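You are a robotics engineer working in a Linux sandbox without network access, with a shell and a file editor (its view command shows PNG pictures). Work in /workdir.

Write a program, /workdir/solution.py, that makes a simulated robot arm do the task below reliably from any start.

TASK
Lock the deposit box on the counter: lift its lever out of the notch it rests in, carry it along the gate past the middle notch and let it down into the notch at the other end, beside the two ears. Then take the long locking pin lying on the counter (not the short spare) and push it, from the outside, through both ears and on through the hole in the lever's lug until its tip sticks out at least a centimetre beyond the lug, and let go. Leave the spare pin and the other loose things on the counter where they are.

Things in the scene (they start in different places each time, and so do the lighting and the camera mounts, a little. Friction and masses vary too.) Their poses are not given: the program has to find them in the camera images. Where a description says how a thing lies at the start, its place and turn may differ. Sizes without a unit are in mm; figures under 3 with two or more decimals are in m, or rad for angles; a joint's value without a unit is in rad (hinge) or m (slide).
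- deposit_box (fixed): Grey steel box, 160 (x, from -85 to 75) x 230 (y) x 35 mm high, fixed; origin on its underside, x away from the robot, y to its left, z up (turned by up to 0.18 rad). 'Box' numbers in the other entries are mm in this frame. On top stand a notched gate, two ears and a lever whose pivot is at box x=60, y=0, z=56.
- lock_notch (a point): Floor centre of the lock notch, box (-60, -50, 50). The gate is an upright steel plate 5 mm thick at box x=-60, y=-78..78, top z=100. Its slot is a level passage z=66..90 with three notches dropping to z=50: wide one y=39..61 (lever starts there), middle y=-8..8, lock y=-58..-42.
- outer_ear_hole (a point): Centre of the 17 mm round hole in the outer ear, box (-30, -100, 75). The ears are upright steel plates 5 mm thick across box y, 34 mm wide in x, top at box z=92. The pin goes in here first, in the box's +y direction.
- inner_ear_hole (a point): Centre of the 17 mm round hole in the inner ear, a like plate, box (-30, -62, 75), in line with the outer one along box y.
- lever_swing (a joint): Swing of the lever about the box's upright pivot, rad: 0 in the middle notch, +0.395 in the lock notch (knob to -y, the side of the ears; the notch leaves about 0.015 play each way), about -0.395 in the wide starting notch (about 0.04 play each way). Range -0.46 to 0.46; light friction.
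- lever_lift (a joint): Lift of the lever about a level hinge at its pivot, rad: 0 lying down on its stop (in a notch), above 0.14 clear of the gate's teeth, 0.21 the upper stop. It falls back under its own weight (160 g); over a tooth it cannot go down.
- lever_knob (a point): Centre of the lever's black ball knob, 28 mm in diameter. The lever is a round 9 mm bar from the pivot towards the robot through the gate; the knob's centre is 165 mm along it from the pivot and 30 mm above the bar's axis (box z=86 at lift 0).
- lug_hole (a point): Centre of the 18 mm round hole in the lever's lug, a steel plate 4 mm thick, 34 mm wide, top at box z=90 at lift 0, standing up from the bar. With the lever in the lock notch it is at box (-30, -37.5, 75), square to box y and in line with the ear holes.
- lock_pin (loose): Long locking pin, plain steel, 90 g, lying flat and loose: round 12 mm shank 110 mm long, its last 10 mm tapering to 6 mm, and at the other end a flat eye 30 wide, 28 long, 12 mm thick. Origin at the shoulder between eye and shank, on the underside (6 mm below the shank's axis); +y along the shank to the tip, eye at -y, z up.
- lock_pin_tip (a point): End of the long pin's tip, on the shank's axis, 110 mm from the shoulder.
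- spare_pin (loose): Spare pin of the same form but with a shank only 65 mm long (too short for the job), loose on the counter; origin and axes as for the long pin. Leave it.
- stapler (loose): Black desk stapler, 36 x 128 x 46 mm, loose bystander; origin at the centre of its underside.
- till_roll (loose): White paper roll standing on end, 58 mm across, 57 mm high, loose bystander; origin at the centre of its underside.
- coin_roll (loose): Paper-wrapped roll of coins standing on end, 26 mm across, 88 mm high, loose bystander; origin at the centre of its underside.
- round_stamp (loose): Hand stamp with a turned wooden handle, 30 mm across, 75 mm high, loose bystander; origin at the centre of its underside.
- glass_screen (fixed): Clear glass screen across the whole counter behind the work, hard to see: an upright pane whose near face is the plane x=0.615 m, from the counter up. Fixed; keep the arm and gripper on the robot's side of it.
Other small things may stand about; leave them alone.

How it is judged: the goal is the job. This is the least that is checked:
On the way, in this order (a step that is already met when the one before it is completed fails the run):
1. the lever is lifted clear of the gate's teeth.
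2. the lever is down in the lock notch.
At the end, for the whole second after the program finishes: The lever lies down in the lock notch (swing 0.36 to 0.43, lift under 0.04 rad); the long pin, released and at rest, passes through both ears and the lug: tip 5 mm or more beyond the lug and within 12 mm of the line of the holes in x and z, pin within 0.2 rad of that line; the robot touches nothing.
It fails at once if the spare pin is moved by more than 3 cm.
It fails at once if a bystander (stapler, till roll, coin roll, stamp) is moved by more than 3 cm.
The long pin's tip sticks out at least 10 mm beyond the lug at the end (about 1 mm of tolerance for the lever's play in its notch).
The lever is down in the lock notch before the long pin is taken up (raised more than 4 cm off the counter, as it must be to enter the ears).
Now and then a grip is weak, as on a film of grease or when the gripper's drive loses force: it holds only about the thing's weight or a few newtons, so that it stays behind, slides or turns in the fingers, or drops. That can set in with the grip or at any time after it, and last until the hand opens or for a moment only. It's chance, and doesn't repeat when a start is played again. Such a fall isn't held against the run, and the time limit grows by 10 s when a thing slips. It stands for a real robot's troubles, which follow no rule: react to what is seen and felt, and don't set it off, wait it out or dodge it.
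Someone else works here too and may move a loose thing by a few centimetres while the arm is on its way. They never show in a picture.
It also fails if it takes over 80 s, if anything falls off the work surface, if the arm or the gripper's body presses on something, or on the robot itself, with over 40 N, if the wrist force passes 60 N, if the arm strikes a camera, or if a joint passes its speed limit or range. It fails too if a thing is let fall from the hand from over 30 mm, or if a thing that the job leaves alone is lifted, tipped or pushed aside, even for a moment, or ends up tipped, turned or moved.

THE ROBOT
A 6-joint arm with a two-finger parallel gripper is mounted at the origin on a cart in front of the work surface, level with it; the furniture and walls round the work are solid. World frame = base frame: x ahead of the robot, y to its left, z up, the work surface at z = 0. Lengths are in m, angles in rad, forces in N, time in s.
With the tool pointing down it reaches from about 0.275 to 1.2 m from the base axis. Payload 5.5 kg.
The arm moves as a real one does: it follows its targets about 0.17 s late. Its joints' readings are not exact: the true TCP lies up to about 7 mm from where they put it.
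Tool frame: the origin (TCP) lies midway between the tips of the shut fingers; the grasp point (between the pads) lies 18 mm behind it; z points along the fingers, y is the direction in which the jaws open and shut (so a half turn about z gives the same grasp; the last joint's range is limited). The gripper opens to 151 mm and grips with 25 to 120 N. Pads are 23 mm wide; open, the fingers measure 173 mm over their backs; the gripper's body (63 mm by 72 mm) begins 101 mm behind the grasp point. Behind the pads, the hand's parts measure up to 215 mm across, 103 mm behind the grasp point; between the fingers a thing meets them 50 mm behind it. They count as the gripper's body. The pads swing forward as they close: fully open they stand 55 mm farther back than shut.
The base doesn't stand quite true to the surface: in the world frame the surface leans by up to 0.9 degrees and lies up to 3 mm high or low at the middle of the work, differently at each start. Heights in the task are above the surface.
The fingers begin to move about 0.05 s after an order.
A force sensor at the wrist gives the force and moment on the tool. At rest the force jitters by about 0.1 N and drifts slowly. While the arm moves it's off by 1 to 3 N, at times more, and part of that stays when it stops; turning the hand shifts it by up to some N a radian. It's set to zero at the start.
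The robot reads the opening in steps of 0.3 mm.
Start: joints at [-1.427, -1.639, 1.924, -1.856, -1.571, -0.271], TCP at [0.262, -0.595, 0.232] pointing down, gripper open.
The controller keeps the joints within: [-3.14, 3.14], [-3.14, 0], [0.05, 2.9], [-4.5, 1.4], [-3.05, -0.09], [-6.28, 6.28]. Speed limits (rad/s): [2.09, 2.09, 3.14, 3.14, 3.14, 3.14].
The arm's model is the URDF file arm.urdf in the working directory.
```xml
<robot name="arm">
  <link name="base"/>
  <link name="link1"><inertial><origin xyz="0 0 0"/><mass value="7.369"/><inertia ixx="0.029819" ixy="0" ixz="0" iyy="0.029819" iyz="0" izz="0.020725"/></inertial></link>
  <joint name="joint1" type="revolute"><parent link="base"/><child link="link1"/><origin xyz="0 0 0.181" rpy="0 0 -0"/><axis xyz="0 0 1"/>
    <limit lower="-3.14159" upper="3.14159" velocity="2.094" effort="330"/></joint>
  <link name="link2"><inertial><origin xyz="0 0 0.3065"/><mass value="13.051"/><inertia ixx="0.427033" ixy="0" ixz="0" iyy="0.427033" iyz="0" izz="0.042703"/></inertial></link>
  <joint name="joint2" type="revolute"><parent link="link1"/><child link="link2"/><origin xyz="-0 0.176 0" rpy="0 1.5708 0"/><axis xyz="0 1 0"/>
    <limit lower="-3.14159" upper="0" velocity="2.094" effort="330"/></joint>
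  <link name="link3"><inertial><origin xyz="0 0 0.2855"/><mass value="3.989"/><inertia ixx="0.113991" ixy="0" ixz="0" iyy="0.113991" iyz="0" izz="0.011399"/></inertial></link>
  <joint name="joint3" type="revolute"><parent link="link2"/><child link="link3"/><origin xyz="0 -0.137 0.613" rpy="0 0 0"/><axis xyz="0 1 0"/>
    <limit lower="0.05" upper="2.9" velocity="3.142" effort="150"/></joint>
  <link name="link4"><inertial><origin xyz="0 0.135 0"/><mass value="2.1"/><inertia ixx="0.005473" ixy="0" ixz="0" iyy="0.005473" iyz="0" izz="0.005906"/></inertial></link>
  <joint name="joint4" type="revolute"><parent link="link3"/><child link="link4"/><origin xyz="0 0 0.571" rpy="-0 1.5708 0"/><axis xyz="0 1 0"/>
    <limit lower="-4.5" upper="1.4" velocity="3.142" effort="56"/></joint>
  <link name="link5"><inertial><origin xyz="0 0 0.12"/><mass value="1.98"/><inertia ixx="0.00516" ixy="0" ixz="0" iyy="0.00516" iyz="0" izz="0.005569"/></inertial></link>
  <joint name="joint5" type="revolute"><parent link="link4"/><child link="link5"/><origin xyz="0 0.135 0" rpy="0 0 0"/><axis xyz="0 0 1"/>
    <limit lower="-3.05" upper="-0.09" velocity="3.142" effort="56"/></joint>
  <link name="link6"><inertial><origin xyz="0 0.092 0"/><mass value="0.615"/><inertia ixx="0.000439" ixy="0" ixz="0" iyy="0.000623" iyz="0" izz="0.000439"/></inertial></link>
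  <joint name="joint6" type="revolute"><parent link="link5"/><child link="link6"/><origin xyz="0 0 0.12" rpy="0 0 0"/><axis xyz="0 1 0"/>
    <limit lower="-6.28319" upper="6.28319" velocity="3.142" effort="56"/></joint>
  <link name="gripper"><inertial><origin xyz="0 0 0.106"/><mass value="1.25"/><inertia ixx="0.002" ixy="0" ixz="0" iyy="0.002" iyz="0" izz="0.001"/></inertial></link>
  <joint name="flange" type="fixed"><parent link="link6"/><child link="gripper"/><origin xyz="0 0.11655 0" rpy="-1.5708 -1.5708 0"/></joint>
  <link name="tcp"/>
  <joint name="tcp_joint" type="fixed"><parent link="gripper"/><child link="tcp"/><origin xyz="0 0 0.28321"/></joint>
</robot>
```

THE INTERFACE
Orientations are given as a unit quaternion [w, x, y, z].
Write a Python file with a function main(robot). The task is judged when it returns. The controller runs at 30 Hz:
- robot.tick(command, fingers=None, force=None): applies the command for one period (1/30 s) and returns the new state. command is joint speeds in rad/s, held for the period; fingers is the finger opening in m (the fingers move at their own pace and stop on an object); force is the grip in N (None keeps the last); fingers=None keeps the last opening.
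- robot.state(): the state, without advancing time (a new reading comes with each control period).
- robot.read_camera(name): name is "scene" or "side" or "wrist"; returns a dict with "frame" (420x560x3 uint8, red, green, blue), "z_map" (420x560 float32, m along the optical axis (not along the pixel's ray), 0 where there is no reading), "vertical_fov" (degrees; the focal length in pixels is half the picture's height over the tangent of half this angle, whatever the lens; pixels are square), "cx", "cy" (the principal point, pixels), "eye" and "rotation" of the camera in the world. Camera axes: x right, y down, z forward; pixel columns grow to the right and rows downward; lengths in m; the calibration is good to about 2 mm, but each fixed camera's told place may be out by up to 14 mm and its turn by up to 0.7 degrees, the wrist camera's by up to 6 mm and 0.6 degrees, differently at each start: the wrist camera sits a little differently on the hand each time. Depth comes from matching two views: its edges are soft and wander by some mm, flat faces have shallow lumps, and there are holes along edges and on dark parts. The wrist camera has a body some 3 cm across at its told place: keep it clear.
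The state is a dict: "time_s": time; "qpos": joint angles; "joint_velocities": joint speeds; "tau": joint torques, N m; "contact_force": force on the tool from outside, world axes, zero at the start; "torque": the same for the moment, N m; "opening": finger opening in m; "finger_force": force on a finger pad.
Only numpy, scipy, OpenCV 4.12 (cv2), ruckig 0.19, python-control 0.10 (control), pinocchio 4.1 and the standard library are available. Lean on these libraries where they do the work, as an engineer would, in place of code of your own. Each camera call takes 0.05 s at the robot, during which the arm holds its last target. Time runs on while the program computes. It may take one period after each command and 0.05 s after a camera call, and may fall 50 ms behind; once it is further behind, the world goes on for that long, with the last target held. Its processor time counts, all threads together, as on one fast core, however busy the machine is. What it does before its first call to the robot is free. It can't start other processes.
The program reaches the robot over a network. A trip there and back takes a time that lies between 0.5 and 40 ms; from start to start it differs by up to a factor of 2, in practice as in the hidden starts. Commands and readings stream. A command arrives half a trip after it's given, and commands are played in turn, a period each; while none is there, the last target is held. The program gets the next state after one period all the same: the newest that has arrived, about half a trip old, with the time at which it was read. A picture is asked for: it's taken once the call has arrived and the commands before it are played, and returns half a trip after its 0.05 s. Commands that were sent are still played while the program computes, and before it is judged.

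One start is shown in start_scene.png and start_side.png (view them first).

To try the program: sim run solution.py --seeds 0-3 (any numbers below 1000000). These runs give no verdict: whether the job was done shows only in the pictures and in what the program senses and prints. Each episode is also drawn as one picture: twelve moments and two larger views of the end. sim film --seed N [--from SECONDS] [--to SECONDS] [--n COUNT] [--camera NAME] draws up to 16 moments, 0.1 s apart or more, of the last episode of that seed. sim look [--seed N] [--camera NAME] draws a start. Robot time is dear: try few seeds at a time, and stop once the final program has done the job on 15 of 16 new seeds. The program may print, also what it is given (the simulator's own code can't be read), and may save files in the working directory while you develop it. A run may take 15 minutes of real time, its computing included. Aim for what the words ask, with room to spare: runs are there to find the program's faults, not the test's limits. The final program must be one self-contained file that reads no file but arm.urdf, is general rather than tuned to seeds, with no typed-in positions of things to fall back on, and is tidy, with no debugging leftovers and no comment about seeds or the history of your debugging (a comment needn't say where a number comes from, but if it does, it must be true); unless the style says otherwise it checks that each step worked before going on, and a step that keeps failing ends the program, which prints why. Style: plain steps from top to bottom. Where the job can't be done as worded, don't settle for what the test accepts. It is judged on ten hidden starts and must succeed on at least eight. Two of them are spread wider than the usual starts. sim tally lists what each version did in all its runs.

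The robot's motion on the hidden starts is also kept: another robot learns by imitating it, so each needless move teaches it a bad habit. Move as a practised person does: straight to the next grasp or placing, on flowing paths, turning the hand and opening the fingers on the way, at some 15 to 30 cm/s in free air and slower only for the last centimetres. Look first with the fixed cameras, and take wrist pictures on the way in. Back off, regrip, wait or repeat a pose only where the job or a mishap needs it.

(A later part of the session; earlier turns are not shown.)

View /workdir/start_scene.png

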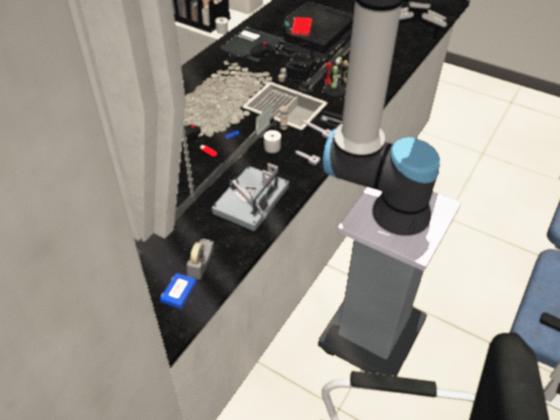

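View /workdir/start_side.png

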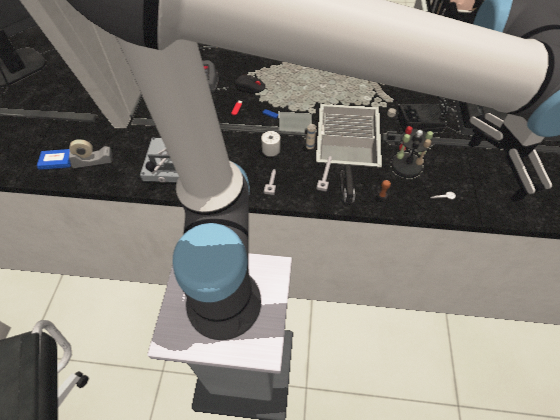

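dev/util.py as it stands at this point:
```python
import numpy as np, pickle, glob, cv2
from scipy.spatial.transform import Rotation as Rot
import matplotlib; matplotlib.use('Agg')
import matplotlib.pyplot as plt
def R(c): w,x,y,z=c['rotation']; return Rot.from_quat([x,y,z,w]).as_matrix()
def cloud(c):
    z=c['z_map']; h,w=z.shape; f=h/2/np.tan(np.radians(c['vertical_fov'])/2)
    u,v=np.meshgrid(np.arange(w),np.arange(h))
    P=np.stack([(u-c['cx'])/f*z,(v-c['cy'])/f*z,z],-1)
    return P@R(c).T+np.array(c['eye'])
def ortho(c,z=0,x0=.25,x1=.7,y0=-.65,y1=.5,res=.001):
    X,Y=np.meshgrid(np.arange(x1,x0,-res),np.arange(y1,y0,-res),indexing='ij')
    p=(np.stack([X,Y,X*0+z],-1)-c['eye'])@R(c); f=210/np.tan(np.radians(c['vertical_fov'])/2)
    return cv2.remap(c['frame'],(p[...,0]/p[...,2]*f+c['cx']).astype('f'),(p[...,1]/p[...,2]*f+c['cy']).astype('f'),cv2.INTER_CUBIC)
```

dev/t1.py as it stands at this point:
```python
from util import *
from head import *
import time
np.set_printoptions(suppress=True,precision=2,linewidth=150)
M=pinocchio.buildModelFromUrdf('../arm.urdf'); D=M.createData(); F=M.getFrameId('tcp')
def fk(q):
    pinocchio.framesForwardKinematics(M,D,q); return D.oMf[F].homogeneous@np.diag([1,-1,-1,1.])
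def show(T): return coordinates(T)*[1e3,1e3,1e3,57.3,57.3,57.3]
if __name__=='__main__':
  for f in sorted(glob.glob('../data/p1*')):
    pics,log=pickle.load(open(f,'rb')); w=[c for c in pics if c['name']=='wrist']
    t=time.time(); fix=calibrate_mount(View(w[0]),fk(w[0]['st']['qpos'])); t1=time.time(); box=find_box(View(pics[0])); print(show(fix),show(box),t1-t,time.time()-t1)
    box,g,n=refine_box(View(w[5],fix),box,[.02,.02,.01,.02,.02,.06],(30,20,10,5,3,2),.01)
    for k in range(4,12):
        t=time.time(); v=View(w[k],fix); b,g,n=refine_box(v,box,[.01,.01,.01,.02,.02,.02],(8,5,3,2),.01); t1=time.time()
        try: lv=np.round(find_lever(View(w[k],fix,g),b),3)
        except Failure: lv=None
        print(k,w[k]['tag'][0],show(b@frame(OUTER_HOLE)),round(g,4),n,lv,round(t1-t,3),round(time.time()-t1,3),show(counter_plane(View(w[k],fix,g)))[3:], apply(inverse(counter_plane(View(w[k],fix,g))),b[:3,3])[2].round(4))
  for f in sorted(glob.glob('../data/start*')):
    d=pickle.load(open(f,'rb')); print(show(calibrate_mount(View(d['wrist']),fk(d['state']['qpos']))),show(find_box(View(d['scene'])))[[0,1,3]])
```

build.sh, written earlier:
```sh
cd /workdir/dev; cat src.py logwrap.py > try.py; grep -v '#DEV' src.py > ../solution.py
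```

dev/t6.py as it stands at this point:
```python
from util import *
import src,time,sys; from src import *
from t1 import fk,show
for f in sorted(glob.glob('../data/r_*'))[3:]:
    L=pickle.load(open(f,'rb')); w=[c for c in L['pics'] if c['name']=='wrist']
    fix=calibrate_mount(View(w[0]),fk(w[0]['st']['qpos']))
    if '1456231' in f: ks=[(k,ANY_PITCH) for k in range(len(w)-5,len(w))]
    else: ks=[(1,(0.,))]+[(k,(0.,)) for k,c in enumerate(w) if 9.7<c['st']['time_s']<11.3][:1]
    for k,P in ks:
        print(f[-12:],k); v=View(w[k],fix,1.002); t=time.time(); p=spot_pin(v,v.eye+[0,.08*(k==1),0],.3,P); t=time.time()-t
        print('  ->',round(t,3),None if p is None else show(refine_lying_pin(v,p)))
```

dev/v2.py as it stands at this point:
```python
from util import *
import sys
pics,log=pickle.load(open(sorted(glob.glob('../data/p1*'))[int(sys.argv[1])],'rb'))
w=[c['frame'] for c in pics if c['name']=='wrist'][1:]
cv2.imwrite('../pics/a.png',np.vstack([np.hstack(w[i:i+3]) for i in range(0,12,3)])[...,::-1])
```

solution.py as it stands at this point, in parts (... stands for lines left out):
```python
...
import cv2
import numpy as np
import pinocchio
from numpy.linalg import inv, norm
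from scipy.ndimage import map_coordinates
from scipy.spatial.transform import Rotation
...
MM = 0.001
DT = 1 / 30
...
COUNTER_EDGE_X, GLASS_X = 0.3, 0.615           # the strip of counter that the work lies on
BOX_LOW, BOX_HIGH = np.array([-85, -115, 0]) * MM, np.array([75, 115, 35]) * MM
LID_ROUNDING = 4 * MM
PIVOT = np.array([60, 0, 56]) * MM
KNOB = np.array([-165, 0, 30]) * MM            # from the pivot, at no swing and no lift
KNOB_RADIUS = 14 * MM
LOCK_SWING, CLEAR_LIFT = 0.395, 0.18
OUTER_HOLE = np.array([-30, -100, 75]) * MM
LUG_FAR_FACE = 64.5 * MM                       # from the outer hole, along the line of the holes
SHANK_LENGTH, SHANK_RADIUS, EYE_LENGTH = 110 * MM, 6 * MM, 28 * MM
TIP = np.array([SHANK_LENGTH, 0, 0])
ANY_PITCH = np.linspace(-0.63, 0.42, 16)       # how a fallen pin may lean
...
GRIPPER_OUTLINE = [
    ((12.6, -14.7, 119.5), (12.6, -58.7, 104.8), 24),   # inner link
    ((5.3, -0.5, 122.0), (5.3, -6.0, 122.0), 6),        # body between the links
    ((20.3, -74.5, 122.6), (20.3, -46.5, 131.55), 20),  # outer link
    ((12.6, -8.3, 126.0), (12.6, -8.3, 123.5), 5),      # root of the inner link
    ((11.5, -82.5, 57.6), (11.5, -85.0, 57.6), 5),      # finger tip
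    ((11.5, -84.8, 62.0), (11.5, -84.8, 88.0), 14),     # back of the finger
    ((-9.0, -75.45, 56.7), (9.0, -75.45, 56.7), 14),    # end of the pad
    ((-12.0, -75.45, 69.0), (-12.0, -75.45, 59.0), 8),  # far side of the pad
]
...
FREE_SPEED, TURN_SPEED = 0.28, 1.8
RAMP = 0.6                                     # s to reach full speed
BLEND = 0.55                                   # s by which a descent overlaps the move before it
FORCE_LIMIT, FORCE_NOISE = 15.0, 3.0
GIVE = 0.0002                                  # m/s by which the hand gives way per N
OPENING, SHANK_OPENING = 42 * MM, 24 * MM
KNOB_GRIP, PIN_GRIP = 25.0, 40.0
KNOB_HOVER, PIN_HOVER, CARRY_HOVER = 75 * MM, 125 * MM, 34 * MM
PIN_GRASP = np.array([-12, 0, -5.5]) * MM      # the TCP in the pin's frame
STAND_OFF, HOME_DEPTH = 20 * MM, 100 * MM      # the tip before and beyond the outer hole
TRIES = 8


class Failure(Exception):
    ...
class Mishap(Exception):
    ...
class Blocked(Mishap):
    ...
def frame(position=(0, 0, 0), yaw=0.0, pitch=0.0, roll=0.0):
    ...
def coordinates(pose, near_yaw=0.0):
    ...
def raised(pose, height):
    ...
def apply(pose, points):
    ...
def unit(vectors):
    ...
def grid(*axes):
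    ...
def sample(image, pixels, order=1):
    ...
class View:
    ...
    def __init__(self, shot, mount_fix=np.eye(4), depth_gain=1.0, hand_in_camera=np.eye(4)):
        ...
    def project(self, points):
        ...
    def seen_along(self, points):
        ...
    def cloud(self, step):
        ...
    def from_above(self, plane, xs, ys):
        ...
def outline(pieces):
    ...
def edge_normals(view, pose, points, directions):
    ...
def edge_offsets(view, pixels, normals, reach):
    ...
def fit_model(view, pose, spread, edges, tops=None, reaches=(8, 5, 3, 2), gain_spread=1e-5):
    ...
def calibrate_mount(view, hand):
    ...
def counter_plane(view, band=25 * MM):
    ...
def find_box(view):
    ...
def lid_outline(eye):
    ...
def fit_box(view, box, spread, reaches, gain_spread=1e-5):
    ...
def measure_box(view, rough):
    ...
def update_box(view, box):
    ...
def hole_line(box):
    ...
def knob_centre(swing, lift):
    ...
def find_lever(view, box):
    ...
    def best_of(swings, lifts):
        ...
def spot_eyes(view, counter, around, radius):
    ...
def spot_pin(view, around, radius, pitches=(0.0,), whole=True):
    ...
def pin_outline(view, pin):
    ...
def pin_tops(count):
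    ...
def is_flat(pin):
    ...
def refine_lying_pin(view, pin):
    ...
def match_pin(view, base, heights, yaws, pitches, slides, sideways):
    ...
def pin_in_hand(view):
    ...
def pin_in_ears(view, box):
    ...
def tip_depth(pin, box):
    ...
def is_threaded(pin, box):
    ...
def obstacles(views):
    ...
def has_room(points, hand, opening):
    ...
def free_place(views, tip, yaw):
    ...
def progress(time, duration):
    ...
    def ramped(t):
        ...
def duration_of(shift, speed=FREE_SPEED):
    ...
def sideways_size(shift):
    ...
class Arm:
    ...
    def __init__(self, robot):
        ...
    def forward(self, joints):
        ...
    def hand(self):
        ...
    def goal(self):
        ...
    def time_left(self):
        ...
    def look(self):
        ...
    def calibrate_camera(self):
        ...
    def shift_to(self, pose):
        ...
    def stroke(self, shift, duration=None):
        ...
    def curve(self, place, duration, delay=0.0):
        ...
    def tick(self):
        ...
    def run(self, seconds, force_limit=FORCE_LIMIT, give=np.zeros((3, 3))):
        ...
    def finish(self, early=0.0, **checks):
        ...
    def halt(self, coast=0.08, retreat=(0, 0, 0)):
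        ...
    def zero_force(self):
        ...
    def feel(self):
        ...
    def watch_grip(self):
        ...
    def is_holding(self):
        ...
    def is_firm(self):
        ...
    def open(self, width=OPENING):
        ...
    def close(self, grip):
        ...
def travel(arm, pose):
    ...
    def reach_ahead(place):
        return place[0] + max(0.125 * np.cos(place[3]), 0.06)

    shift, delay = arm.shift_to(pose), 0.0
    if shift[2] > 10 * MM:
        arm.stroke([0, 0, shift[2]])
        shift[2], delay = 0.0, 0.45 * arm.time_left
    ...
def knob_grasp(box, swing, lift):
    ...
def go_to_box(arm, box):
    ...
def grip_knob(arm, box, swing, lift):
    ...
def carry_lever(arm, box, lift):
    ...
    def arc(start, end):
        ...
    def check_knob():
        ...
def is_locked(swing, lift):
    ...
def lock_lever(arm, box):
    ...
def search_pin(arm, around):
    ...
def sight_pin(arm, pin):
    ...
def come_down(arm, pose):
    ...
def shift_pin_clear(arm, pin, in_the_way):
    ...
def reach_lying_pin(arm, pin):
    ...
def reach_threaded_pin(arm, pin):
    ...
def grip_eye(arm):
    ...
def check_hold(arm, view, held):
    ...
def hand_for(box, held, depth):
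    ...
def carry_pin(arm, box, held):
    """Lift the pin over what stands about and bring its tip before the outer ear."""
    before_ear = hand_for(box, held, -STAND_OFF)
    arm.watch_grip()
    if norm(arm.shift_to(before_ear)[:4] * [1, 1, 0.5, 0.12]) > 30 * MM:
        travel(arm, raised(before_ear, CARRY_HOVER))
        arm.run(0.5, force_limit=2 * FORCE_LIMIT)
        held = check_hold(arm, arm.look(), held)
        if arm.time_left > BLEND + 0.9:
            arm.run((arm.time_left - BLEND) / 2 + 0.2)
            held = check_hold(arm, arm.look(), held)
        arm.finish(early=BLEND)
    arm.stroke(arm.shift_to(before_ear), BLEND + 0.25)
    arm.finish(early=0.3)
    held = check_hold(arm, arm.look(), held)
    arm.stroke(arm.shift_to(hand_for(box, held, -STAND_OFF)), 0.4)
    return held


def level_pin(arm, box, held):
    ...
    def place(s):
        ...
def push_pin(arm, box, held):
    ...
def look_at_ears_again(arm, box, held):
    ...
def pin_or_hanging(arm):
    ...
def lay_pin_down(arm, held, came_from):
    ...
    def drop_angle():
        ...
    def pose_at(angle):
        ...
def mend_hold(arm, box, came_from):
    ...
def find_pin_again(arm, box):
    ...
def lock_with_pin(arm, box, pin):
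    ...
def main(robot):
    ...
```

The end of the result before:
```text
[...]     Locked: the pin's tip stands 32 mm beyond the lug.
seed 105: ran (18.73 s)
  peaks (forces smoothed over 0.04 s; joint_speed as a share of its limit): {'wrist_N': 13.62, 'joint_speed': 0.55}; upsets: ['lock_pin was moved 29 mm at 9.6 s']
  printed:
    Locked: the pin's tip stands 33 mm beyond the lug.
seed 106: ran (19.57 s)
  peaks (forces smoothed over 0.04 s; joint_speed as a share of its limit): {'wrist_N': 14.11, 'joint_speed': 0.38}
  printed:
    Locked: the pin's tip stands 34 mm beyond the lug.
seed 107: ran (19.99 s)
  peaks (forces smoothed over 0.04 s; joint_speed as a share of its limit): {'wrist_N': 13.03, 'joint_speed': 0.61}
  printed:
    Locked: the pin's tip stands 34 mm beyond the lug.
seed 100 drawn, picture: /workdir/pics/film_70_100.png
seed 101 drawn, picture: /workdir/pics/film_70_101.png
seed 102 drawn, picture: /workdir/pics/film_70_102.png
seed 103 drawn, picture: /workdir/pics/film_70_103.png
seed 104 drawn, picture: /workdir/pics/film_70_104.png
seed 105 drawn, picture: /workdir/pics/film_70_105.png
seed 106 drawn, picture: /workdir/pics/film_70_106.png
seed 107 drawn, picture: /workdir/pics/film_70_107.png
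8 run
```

```bash
cd /workdir; sim film --seed 104 --from 9.5 --to 18.5 --camera wrist --n 16; python3 -c "
import cv2,numpy as np
im=[cv2.imread(f'pics/film_70_{s}.png')[675:] for s in range(100,108)]
cv2.imwrite('pics/c.png',cv2.resize(np.vstack([np.hstack(im[i:i+2]) for i in range(0,8,2)]),None,fx=.8,fy=.8,interpolation=cv2.INTER_AREA))"
```

View /workdir/pics/part_3_104.png

View /workdir/pics/c.png

```text
picture: /workdir/pics/part_3_104.png
```

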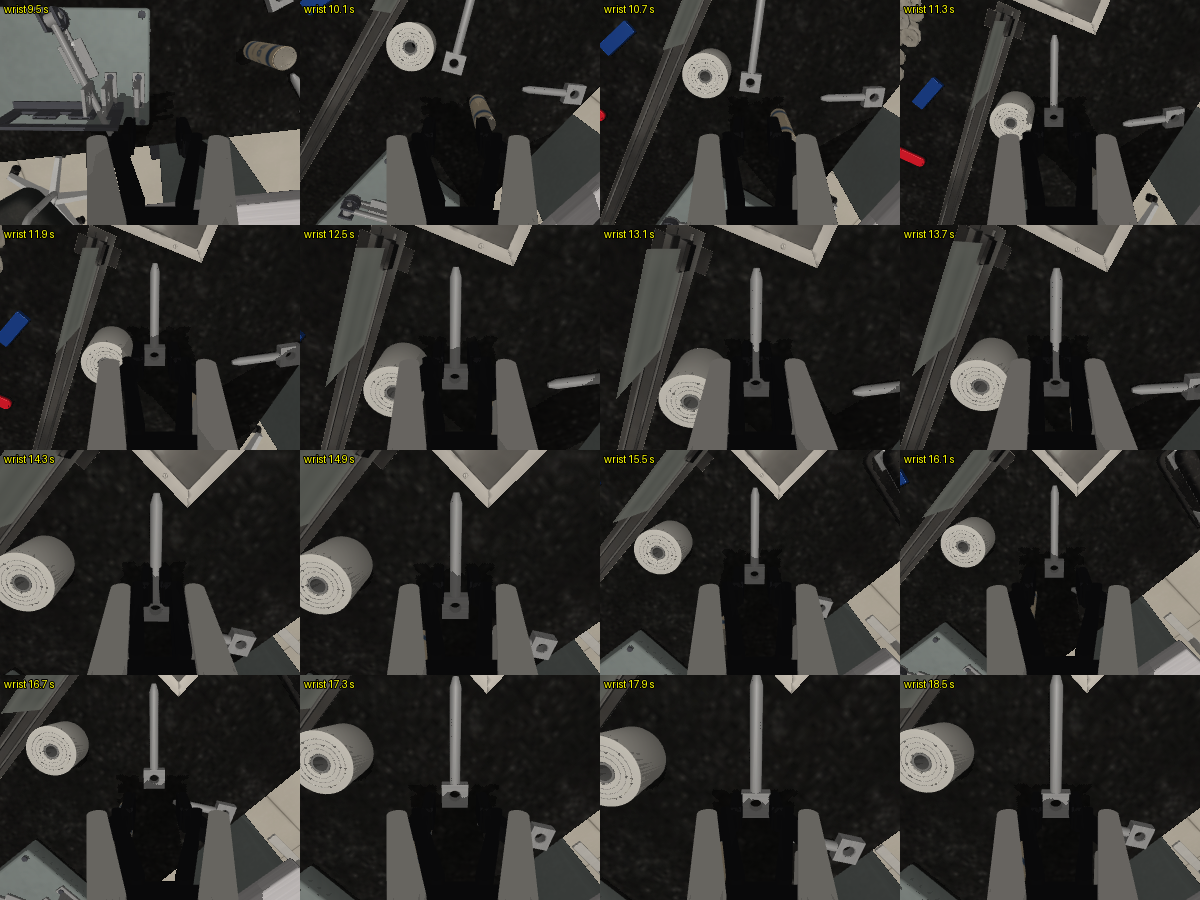

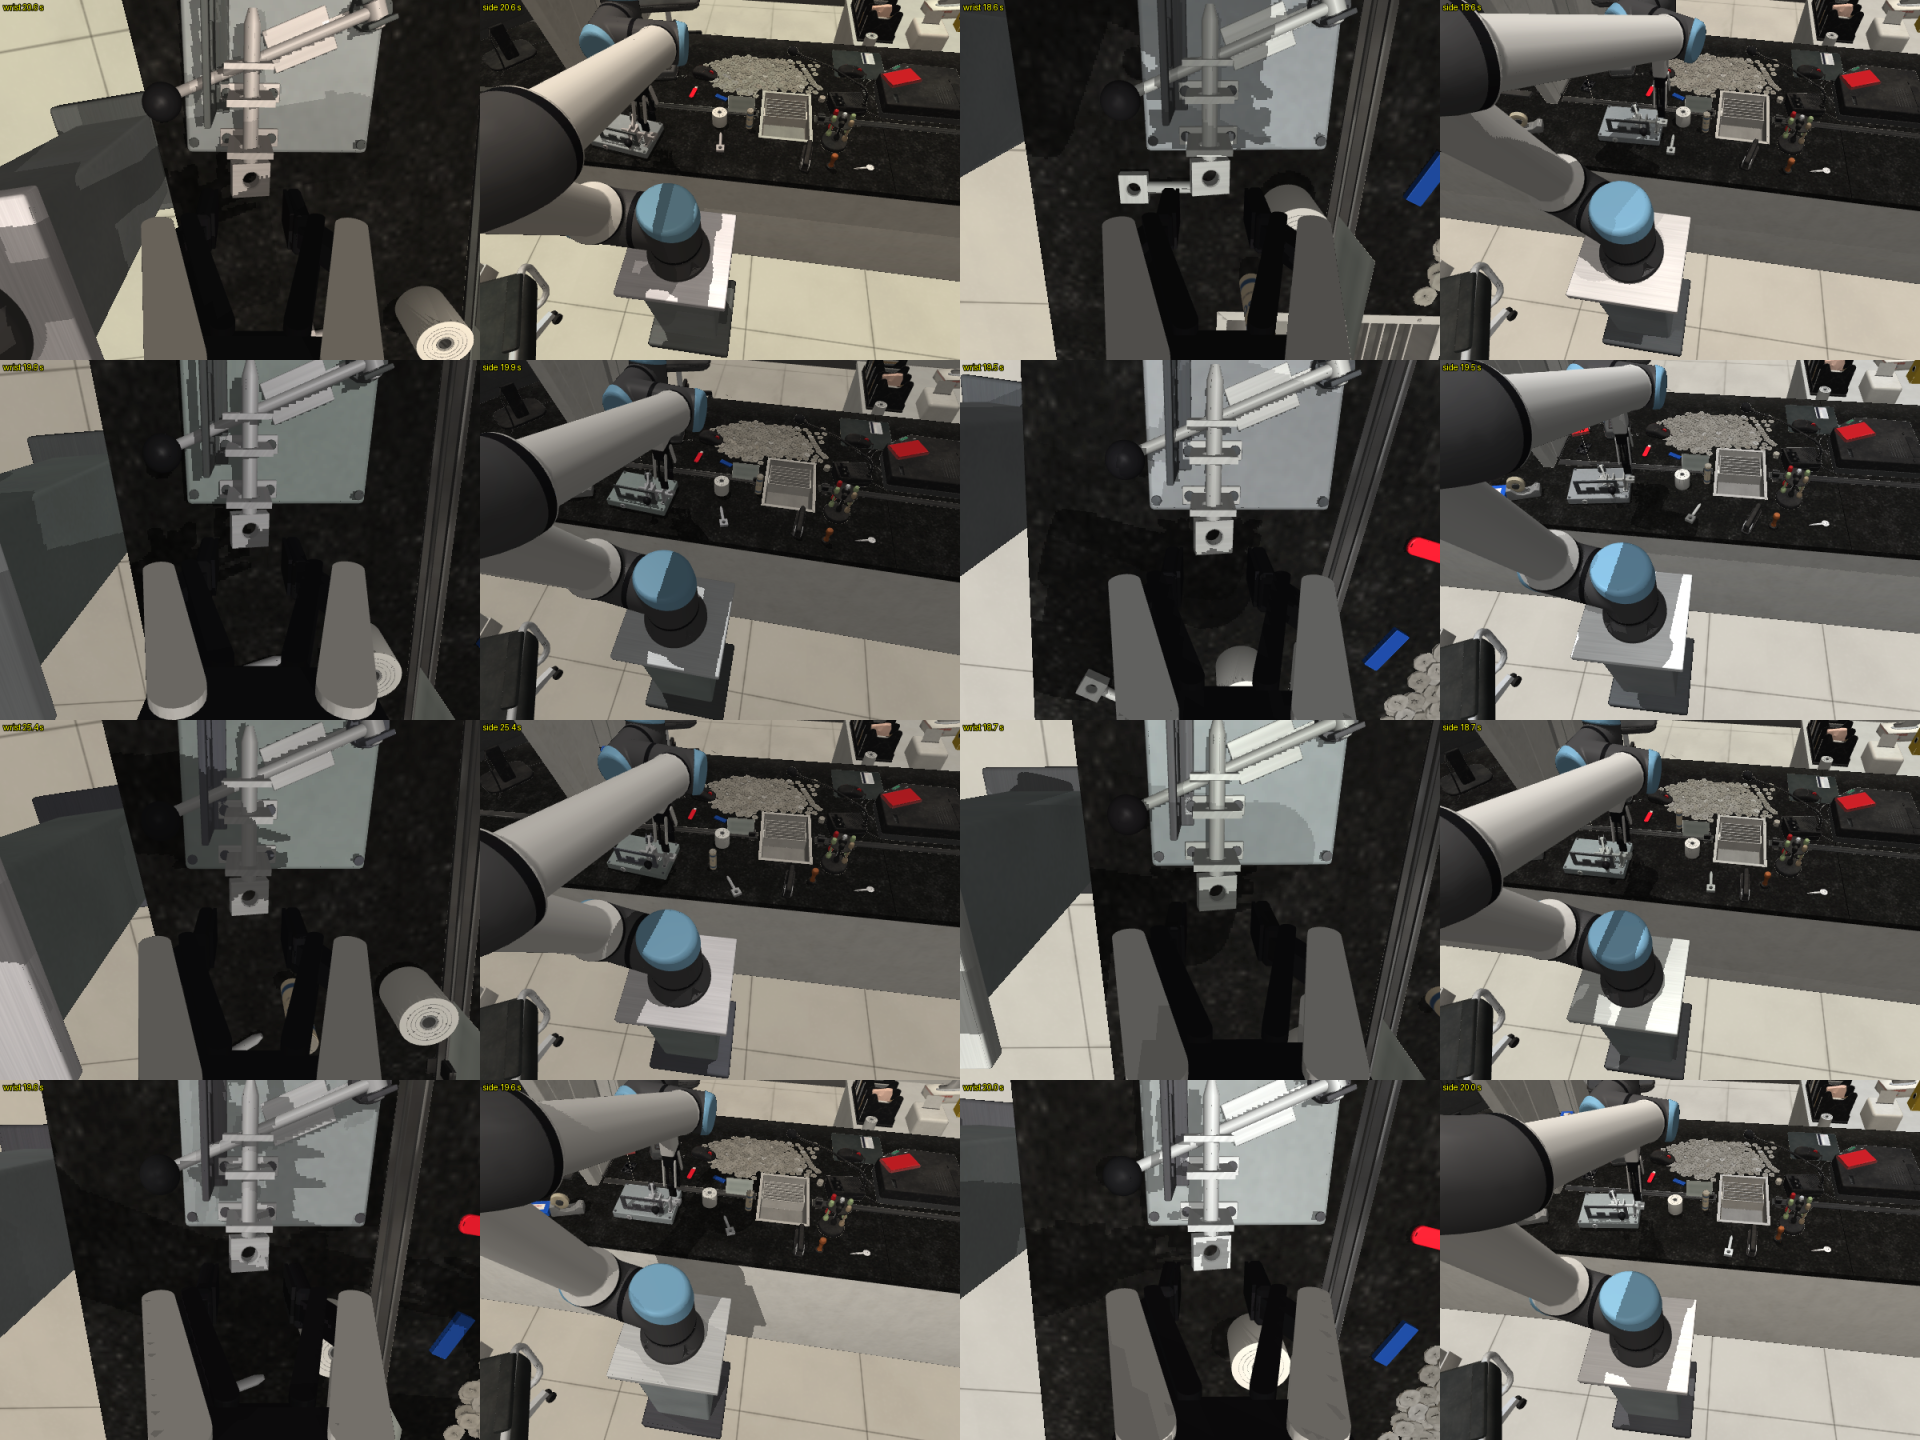

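```bash
cd /workdir; sim run dev/try.py --seeds 104 | grep -v -E "eye|ray|match"; sim film --seed 104 --from 18.5 --to 23 --camera wrist --n 12; cd dev; cat > t9.py <<'E'
from util import *
import src,time,sys; from src import *
from t1 import fk,show
src.print=lambda *a:None
L=pickle.load(open(sorted(glob.glob('../data/r_*'))[-1],'rb')); w=[c for c in L['pics'] if c['name']=='wrist']
H=fk(w[0]['st']['qpos']); fix=calibrate_mount(View(w[0]),H); X=inv(View(w[0],fix).pose)@H
V=[View(c,fix,1.002,X) for c in w[1:]]
P=obstacles(V+[V[0]]); P=P[(P[:,2]>.045)&(P[:,2]<.12)&(P[:,0]>.3)&(P[:,0]<.6)]
fig,ax=plt.subplots(figsize=(16,11)); s=ax.scatter(P[:,1],P[:,0],c=P[:,2],s=2,cmap='turbo',vmin=0,vmax=.12); plt.colorbar(s)
T=[fk(l[3]['qpos']) for l in L['log']]; Q=np.array([t[:3,3] for t in T]); ax.scatter(Q[:,1],Q[:,0],c=Q[:,2],s=25,cmap='turbo',vmin=0,vmax=.12,edgecolors='k',lw=.3)
for t in T[400::4]:
    if t[2,3]<.095:
        r=apply(t,[(.012,.025,0),(.012,-.025,0),(-.012,-.025,0),(-.012,.025,0),(.012,.025,0)]); ax.plot(r[:,1],r[:,0],'k',lw=.3)
ax.set_xlim(.2,-.3);ax.set_ylim(.3,.62);ax.set_aspect(1);ax.grid();plt.tight_layout();plt.savefig('../pics/a.png',dpi=90)
E
python3 t9.py
```

View /workdir/pics/a.png

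View /workdir/pics/part_4_104.png

```text
seed 104: ran (25.52 s, 0.11 s of it while the program computed)
  peaks (forces smoothed over 0.04 s; joint_speed as a share of its limit): {'wrist_N': 14.87, 'joint_speed': 0.53}
  printed:
    3.33 box 412.2 121.9 83.7 82.1 0.1 0.0 0.9941 88
    4.13 box 413.9 124.0 84.6 82.1 -0.1 -0.1 76
    4.13 lever -0.404 0.0 17.8
    5.91 lever -0.4 0.135 18.8
    7.35 lever 0.32 0.17 18.1
    8.47 box 413.3 124.1 83.1 82.2 0.0 -0.2 64
    8.47 lever 0.396 0.005 15.7
    10.21 pin 513.0 -87.8 12.5 -69.1 -0.0 -0.1
    10.21 room 135
    10.41 room 0
    15.61 Pin: it had to be shifted to make room for the fingers
    15.94 end -239.7 -77.5 -71.4 -129.3 0.2 -0.4 0.25751032813822544
    16.32 pin 455.8 -121.6 12.0 -46.3 -0.0 -0.3
    16.32 room 0
    17.16 pin 455.8 -121.3 11.6 -46.3 0.0 -0.3
    18.60 held 12.0 0.1 4.5 0.1 -0.0 0.0
    19.48 held 11.9 0.1 4.2 0.1 -0.1 0.0
    20.49 held 11.9 0.1 4.4 0.1 -0.2 -0.0
    21.47 held 12.0 0.1 4.6 0.1 -0.1 -0.0
    21.47 box 412.9 122.2 81.8 82.2 -0.0 -0.1 38
    24.15 end -13.5 -0.0 -3.5 0.0 -0.5 -0.0 0.031947762484211564
    24.15 lever 0.408 -0.005 17.5
    24.15 Locked: the pin's tip stands 32 mm beyond the lug.
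    24.15 r_1799222457963013515
seed 104 drawn, picture: /workdir/pics/film_71_104.png
1 run
picture: /workdir/pics/part_4_104.png
```

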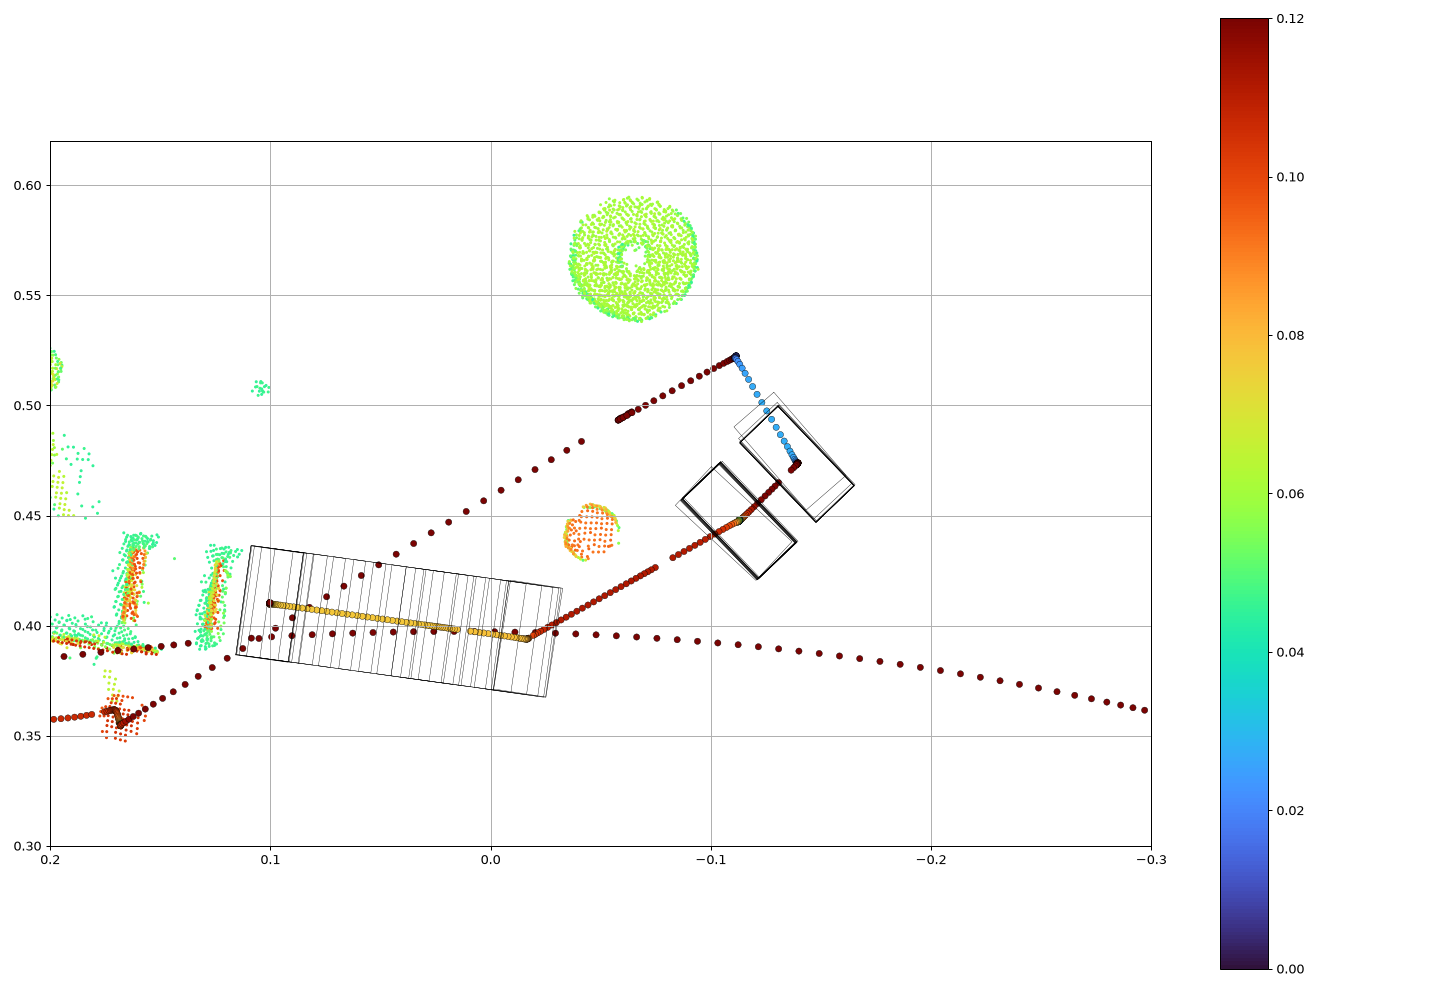

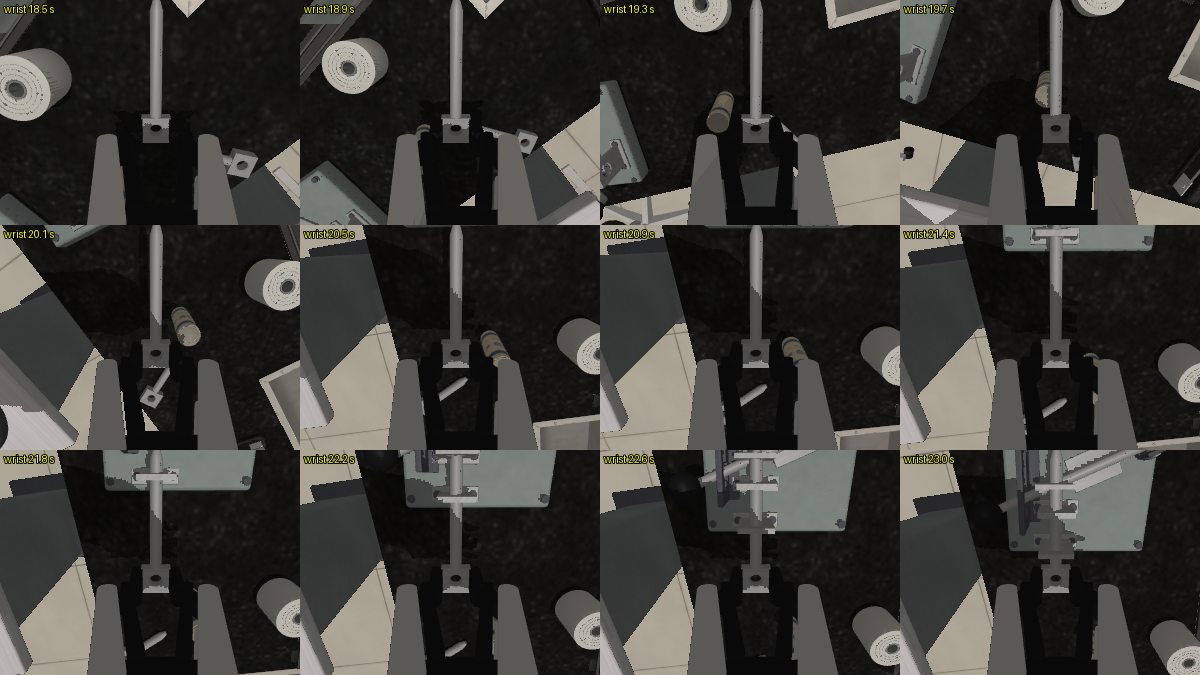

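```bash
cd /workdir; sed -i 's/0.45 \* arm.time_left/0.55 * arm.time_left/; s/125 \* MM, 34 \* MM/125 * MM, 42 * MM/; s/    arm.run(0.5, force_limit=2 \* FORCE_LIMIT)/    arm.run(0.55, force_limit=2 * FORCE_LIMIT)/' dev/src.py; sh dev/build.sh; grep -n "42 \* MM\|0.55" solution.py; grep -c "DEV\|sh(" solution.py; sim run solution.py --seeds 200-207 | grep -v drawn
```

```text
53:BLEND = 0.55                                   # s by which a descent overlaps the move before it
56:OPENING, SHANK_OPENING = 42 * MM, 24 * MM
58:KNOB_HOVER, PIN_HOVER, CARRY_HOVER = 75 * MM, 125 * MM, 42 * MM
702:        shift[2], delay = 0.0, 0.55 * arm.time_left
884:        arm.finish(early=0.55)
932:        arm.run(0.55, force_limit=2 * FORCE_LIMIT)
31
seed 200: ran (19.12 s)
  peaks (forces smoothed over 0.04 s; joint_speed as a share of its limit): {'wrist_N': 13.26, 'joint_speed': 0.44}
  printed:
    Locked: the pin's tip stands 34 mm beyond the lug.
seed 201: ran (19.82 s)
  peaks (forces smoothed over 0.04 s; joint_speed as a share of its limit): {'wrist_N': 15.63, 'joint_speed': 0.61}
  printed:
    Locked: the pin's tip stands 34 mm beyond the lug.
seed 202: ran (19.06 s)
  peaks (forces smoothed over 0.04 s; joint_speed as a share of its limit): {'wrist_N': 14.01, 'joint_speed': 0.46}
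  printed:
    Locked: the pin's tip stands 34 mm beyond the lug.
seed 203: ran (19.52 s)
  peaks (forces smoothed over 0.04 s; joint_speed as a share of its limit): {'wrist_N': 13.99, 'joint_speed': 0.4}; upsets: ['lock_pin was moved 23 mm at 10.3 s']
  printed:
    Locked: the pin's tip stands 40 mm beyond the lug.
seed 204: ran (21.81 s)
  peaks (forces smoothed over 0.04 s; joint_speed as a share of its limit): {'wrist_N': 13.29, 'joint_speed': 0.67}
  printed:
    Pin: the grip slipped
    Locked: the pin's tip stands 34 mm beyond the lug.
seed 205: ran (19.7 s)
  peaks (forces smoothed over 0.04 s; joint_speed as a share of its limit): {'wrist_N': 14.75, 'joint_speed': 0.36}; upsets: ['lock_pin was moved 21 mm at 10.2 s']
  printed:
    Locked: the pin's tip stands 34 mm beyond the lug.
seed 206: ran (21.79 s)
  peaks (forces smoothed over 0.04 s; joint_speed as a share of its limit): {'wrist_N': 14.35, 'joint_speed': 0.55}; upsets: ['lock_pin was moved 22 mm at 10.2 s']
  printed:
    Pin: the grip slipped
    Locked: the pin's tip stands 32 mm beyond the lug.
seed 207: ran (20.42 s)
  peaks (forces smoothed over 0.04 s; joint_speed as a share of its limit): {'wrist_N': 12.84, 'joint_speed': 0.39}; upsets: ['lock_pin was moved 16 mm at 1.4 s']
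  printed:
    Locked: the pin's tip stands 35 mm beyond the lug.
8 run
```

```bash
cd /workdir; sim run solution.py --seeds 208-215 | grep -v drawn; python3 -c "
import cv2,numpy as np,glob
fs=[sorted(glob.glob(f'pics/film_*_{s}.png'))[-1] for s in range(200,216)]
im=[cv2.imread(f)[675:] for f in fs]
cv2.imwrite('pics/c.png',np.vstack([np.hstack([x[:300,130:560] for x in im[i:i+4]]) for i in range(0,16,4)]))
cv2.imwrite('pics/b.png',cv2.resize(np.vstack([np.hstack([x[60:240,700:1130] for x in im[i:i+4]]) for i in range(0,16,4)]),None,fx=1.15,fy=1.15))"; grep -n "DEV\|[^i]sh(\|seed" solution.py; sim tally solution.py | tail -12
```

View /workdir/pics/c.png

View /workdir/pics/b.png

```text
seed 208: ran (20.19 s)
  peaks (forces smoothed over 0.04 s; joint_speed as a share of its limit): {'wrist_N': 13.12, 'joint_speed': 0.37}
  printed:
    Locked: the pin's tip stands 33 mm beyond the lug.
seed 209: ran (19.59 s)
  peaks (forces smoothed over 0.04 s; joint_speed as a share of its limit): {'wrist_N': 14.05, 'joint_speed': 0.56}
  printed:
    Locked: the pin's tip stands 34 mm beyond the lug.
seed 210: ran (20.36 s)
  peaks (forces smoothed over 0.04 s; joint_speed as a share of its limit): {'wrist_N': 16.74, 'joint_speed': 0.37}; upsets: ['lock_pin was moved 23 mm at 10.1 s']
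  printed:
    Locked: the pin's tip stands 34 mm beyond the lug.
seed 211: ran (19.61 s)
  peaks (forces smoothed over 0.04 s; joint_speed as a share of its limit): {'wrist_N': 12.68, 'joint_speed': 0.59}; upsets: ['lock_pin was moved 22 mm at 10.3 s']
  printed:
    Locked: the pin's tip stands 33 mm beyond the lug.
seed 212: ran (21.69 s)
  peaks (forces smoothed over 0.04 s; joint_speed as a share of its limit): {'wrist_N': 13.48, 'joint_speed': 0.48}
  printed:
    Pin: the grip slipped
    Pin: the pin has moved in the fingers
    Locked: the pin's tip stands 34 mm beyond the lug.
seed 213: ran (19.52 s)
  peaks (forces smoothed over 0.04 s; joint_speed as a share of its limit): {'wrist_N': 14.18, 'joint_speed': 0.37}
  printed:
    Locked: the pin's tip stands 33 mm beyond the lug.
seed 214: ran (18.83 s)
  peaks (forces smoothed over 0.04 s; joint_speed as a share of its limit): {'wrist_N': 14.78, 'joint_speed': 0.49}; upsets: ['lock_pin was moved 24 mm at 2.4 s']
  printed:
    Locked: the pin's tip stands 33 mm beyond the lug.
seed 215: ran (19.86 s)
  peaks (forces smoothed over 0.04 s; joint_speed as a share of its limit): {'wrist_N': 13.32, 'joint_speed': 0.57}; upsets: ['lock_pin was moved 25 mm at 2.4 s']
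  printed:
    Locked: the pin's tip stands 33 mm beyond the lug.
8 run
version 12, dev/inj_c.py: 1 runs, on seeds 5; peak wrist force 72 N, highest fall 61 mm, largest shift of a thing to be left alone 1 mm
version 13, dev/inj_e.py: 1 runs, on seeds 7; peak wrist force 15 N, highest fall 32 mm, largest shift of a thing to be left alone 0 mm
version 14, dev/inj_f.py: 1 runs, on seeds 8; peak wrist force 14 N, highest fall 1 mm, largest shift of a thing to be left alone 0 mm
version 15, dev/inj_g.py: 1 runs, on seeds 5; peak wrist force 14 N, highest fall 0 mm, largest shift of a thing to be left alone 0 mm
version 16, dev/inj_h.py: 1 runs, on seeds 7; peak wrist force 15 N, highest fall 2 mm, largest shift of a thing to be left alone 0 mm
version 17, dev/inj_i.py: 1 runs, on seeds 5; peak wrist force 62 N, highest fall 28 mm, largest shift of a thing to be left alone 6 mm
version 18, dev/inj_j.py: 1 runs, on seeds 4; peak wrist force 16 N, highest fall 1 mm, largest shift of a thing to be left alone 0 mm
version 19, dev/inj_k.py: 1 runs, on seeds 6; peak wrist force 40 N, highest fall 0 mm, largest shift of a thing to be left alone 0 mm
version 20, dev/inj_i.py: 1 runs, on seeds 5; peak wrist force 16 N, highest fall 28 mm, largest shift of a thing to be left alone 0 mm
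version 21, solution.py: 8 runs, on seeds 100-107; peak wrist force 15 N, highest fall 0 mm, largest shift of a thing to be left alone 0 mm
version 22, dev/try.py: 1 runs, on seeds 104; peak wrist force 15 N, highest fall 0 mm, largest shift of a thing to be left alone 0 mm
version 23, solution.py as it stands: 16 runs, on seeds 200-215; peak wrist force 17 N, highest fall 1 mm, largest shift of a thing to be left alone 0 mm
```

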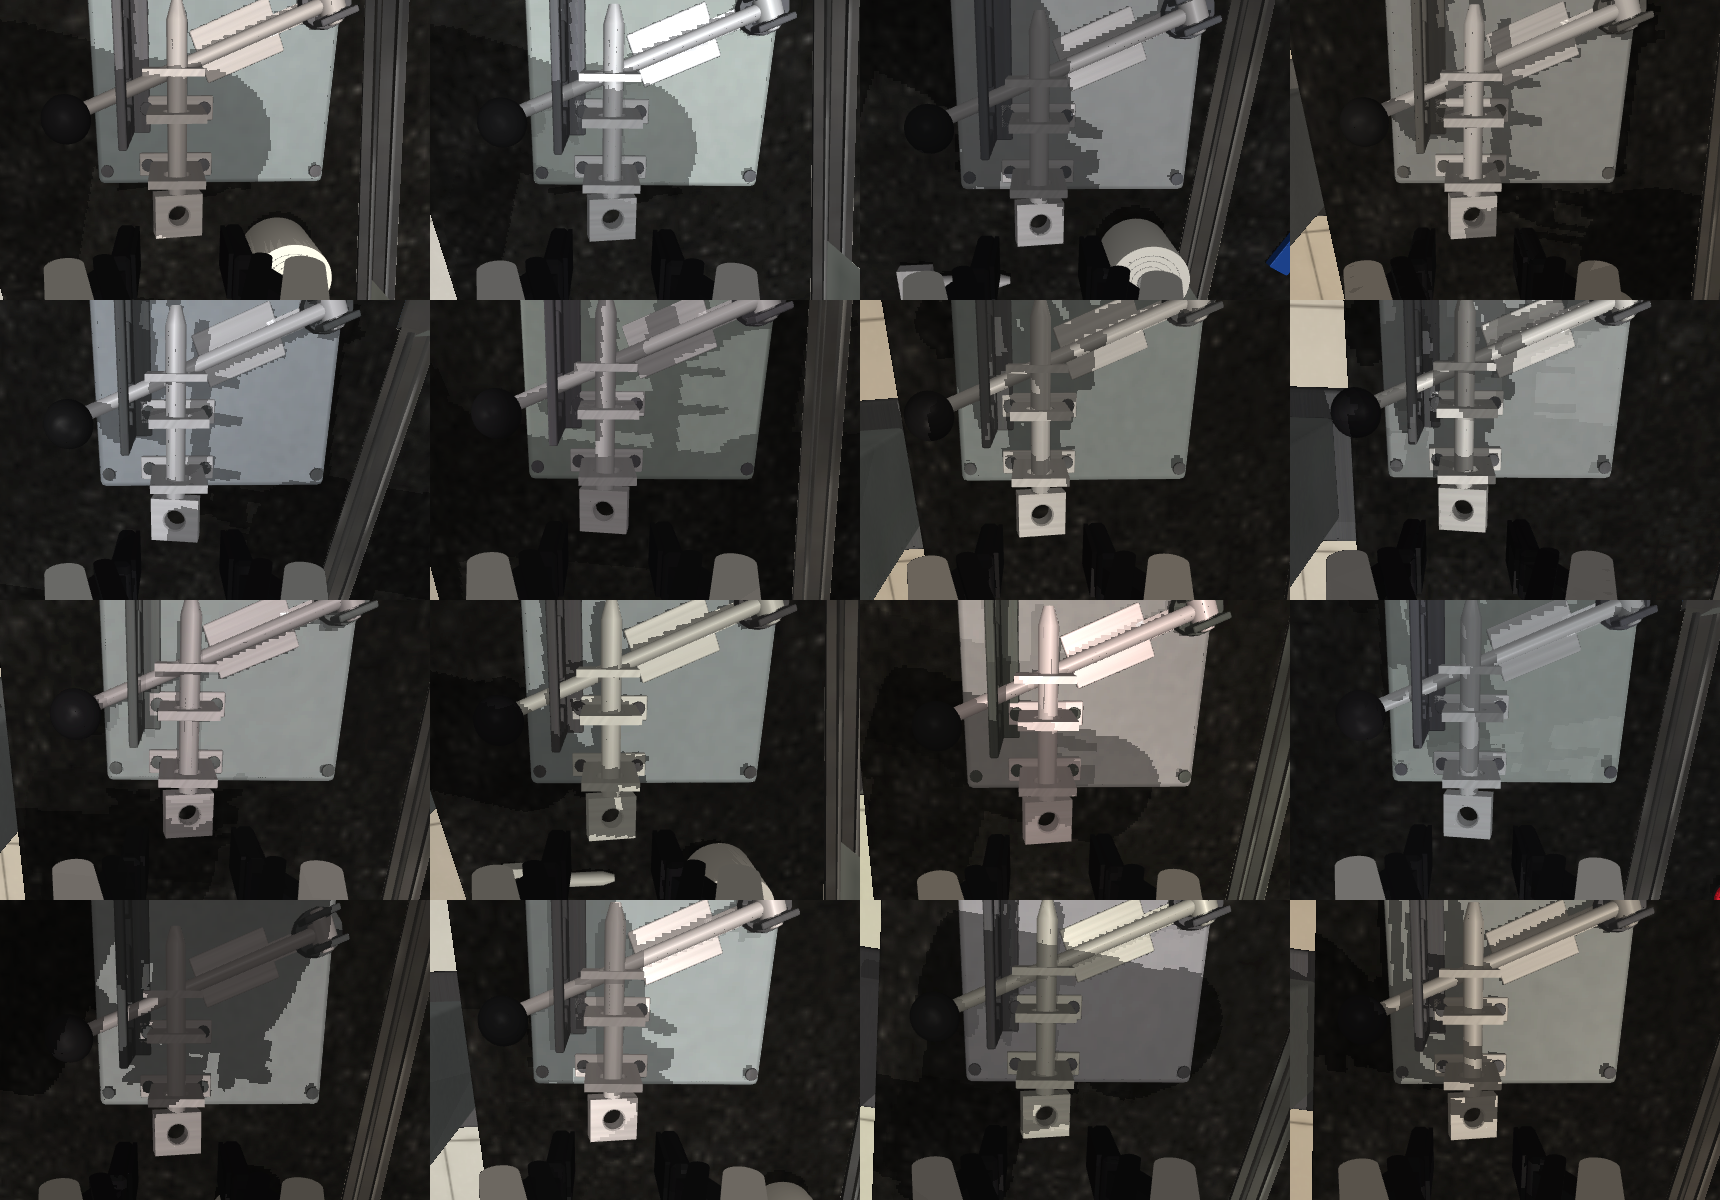

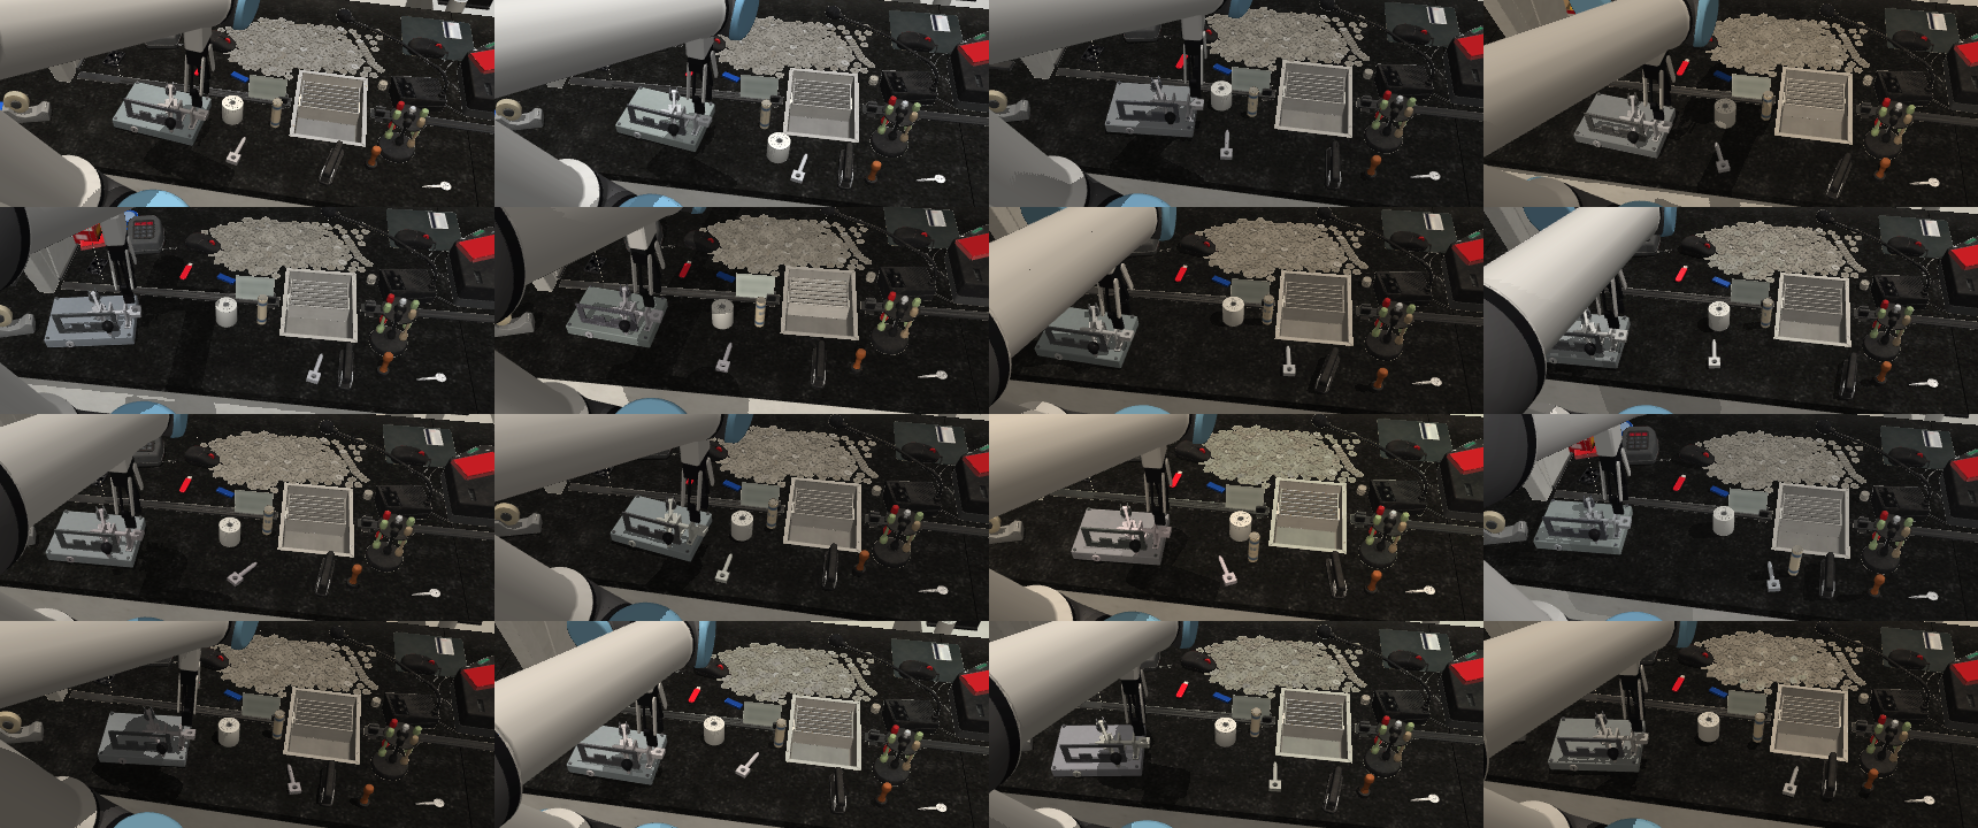

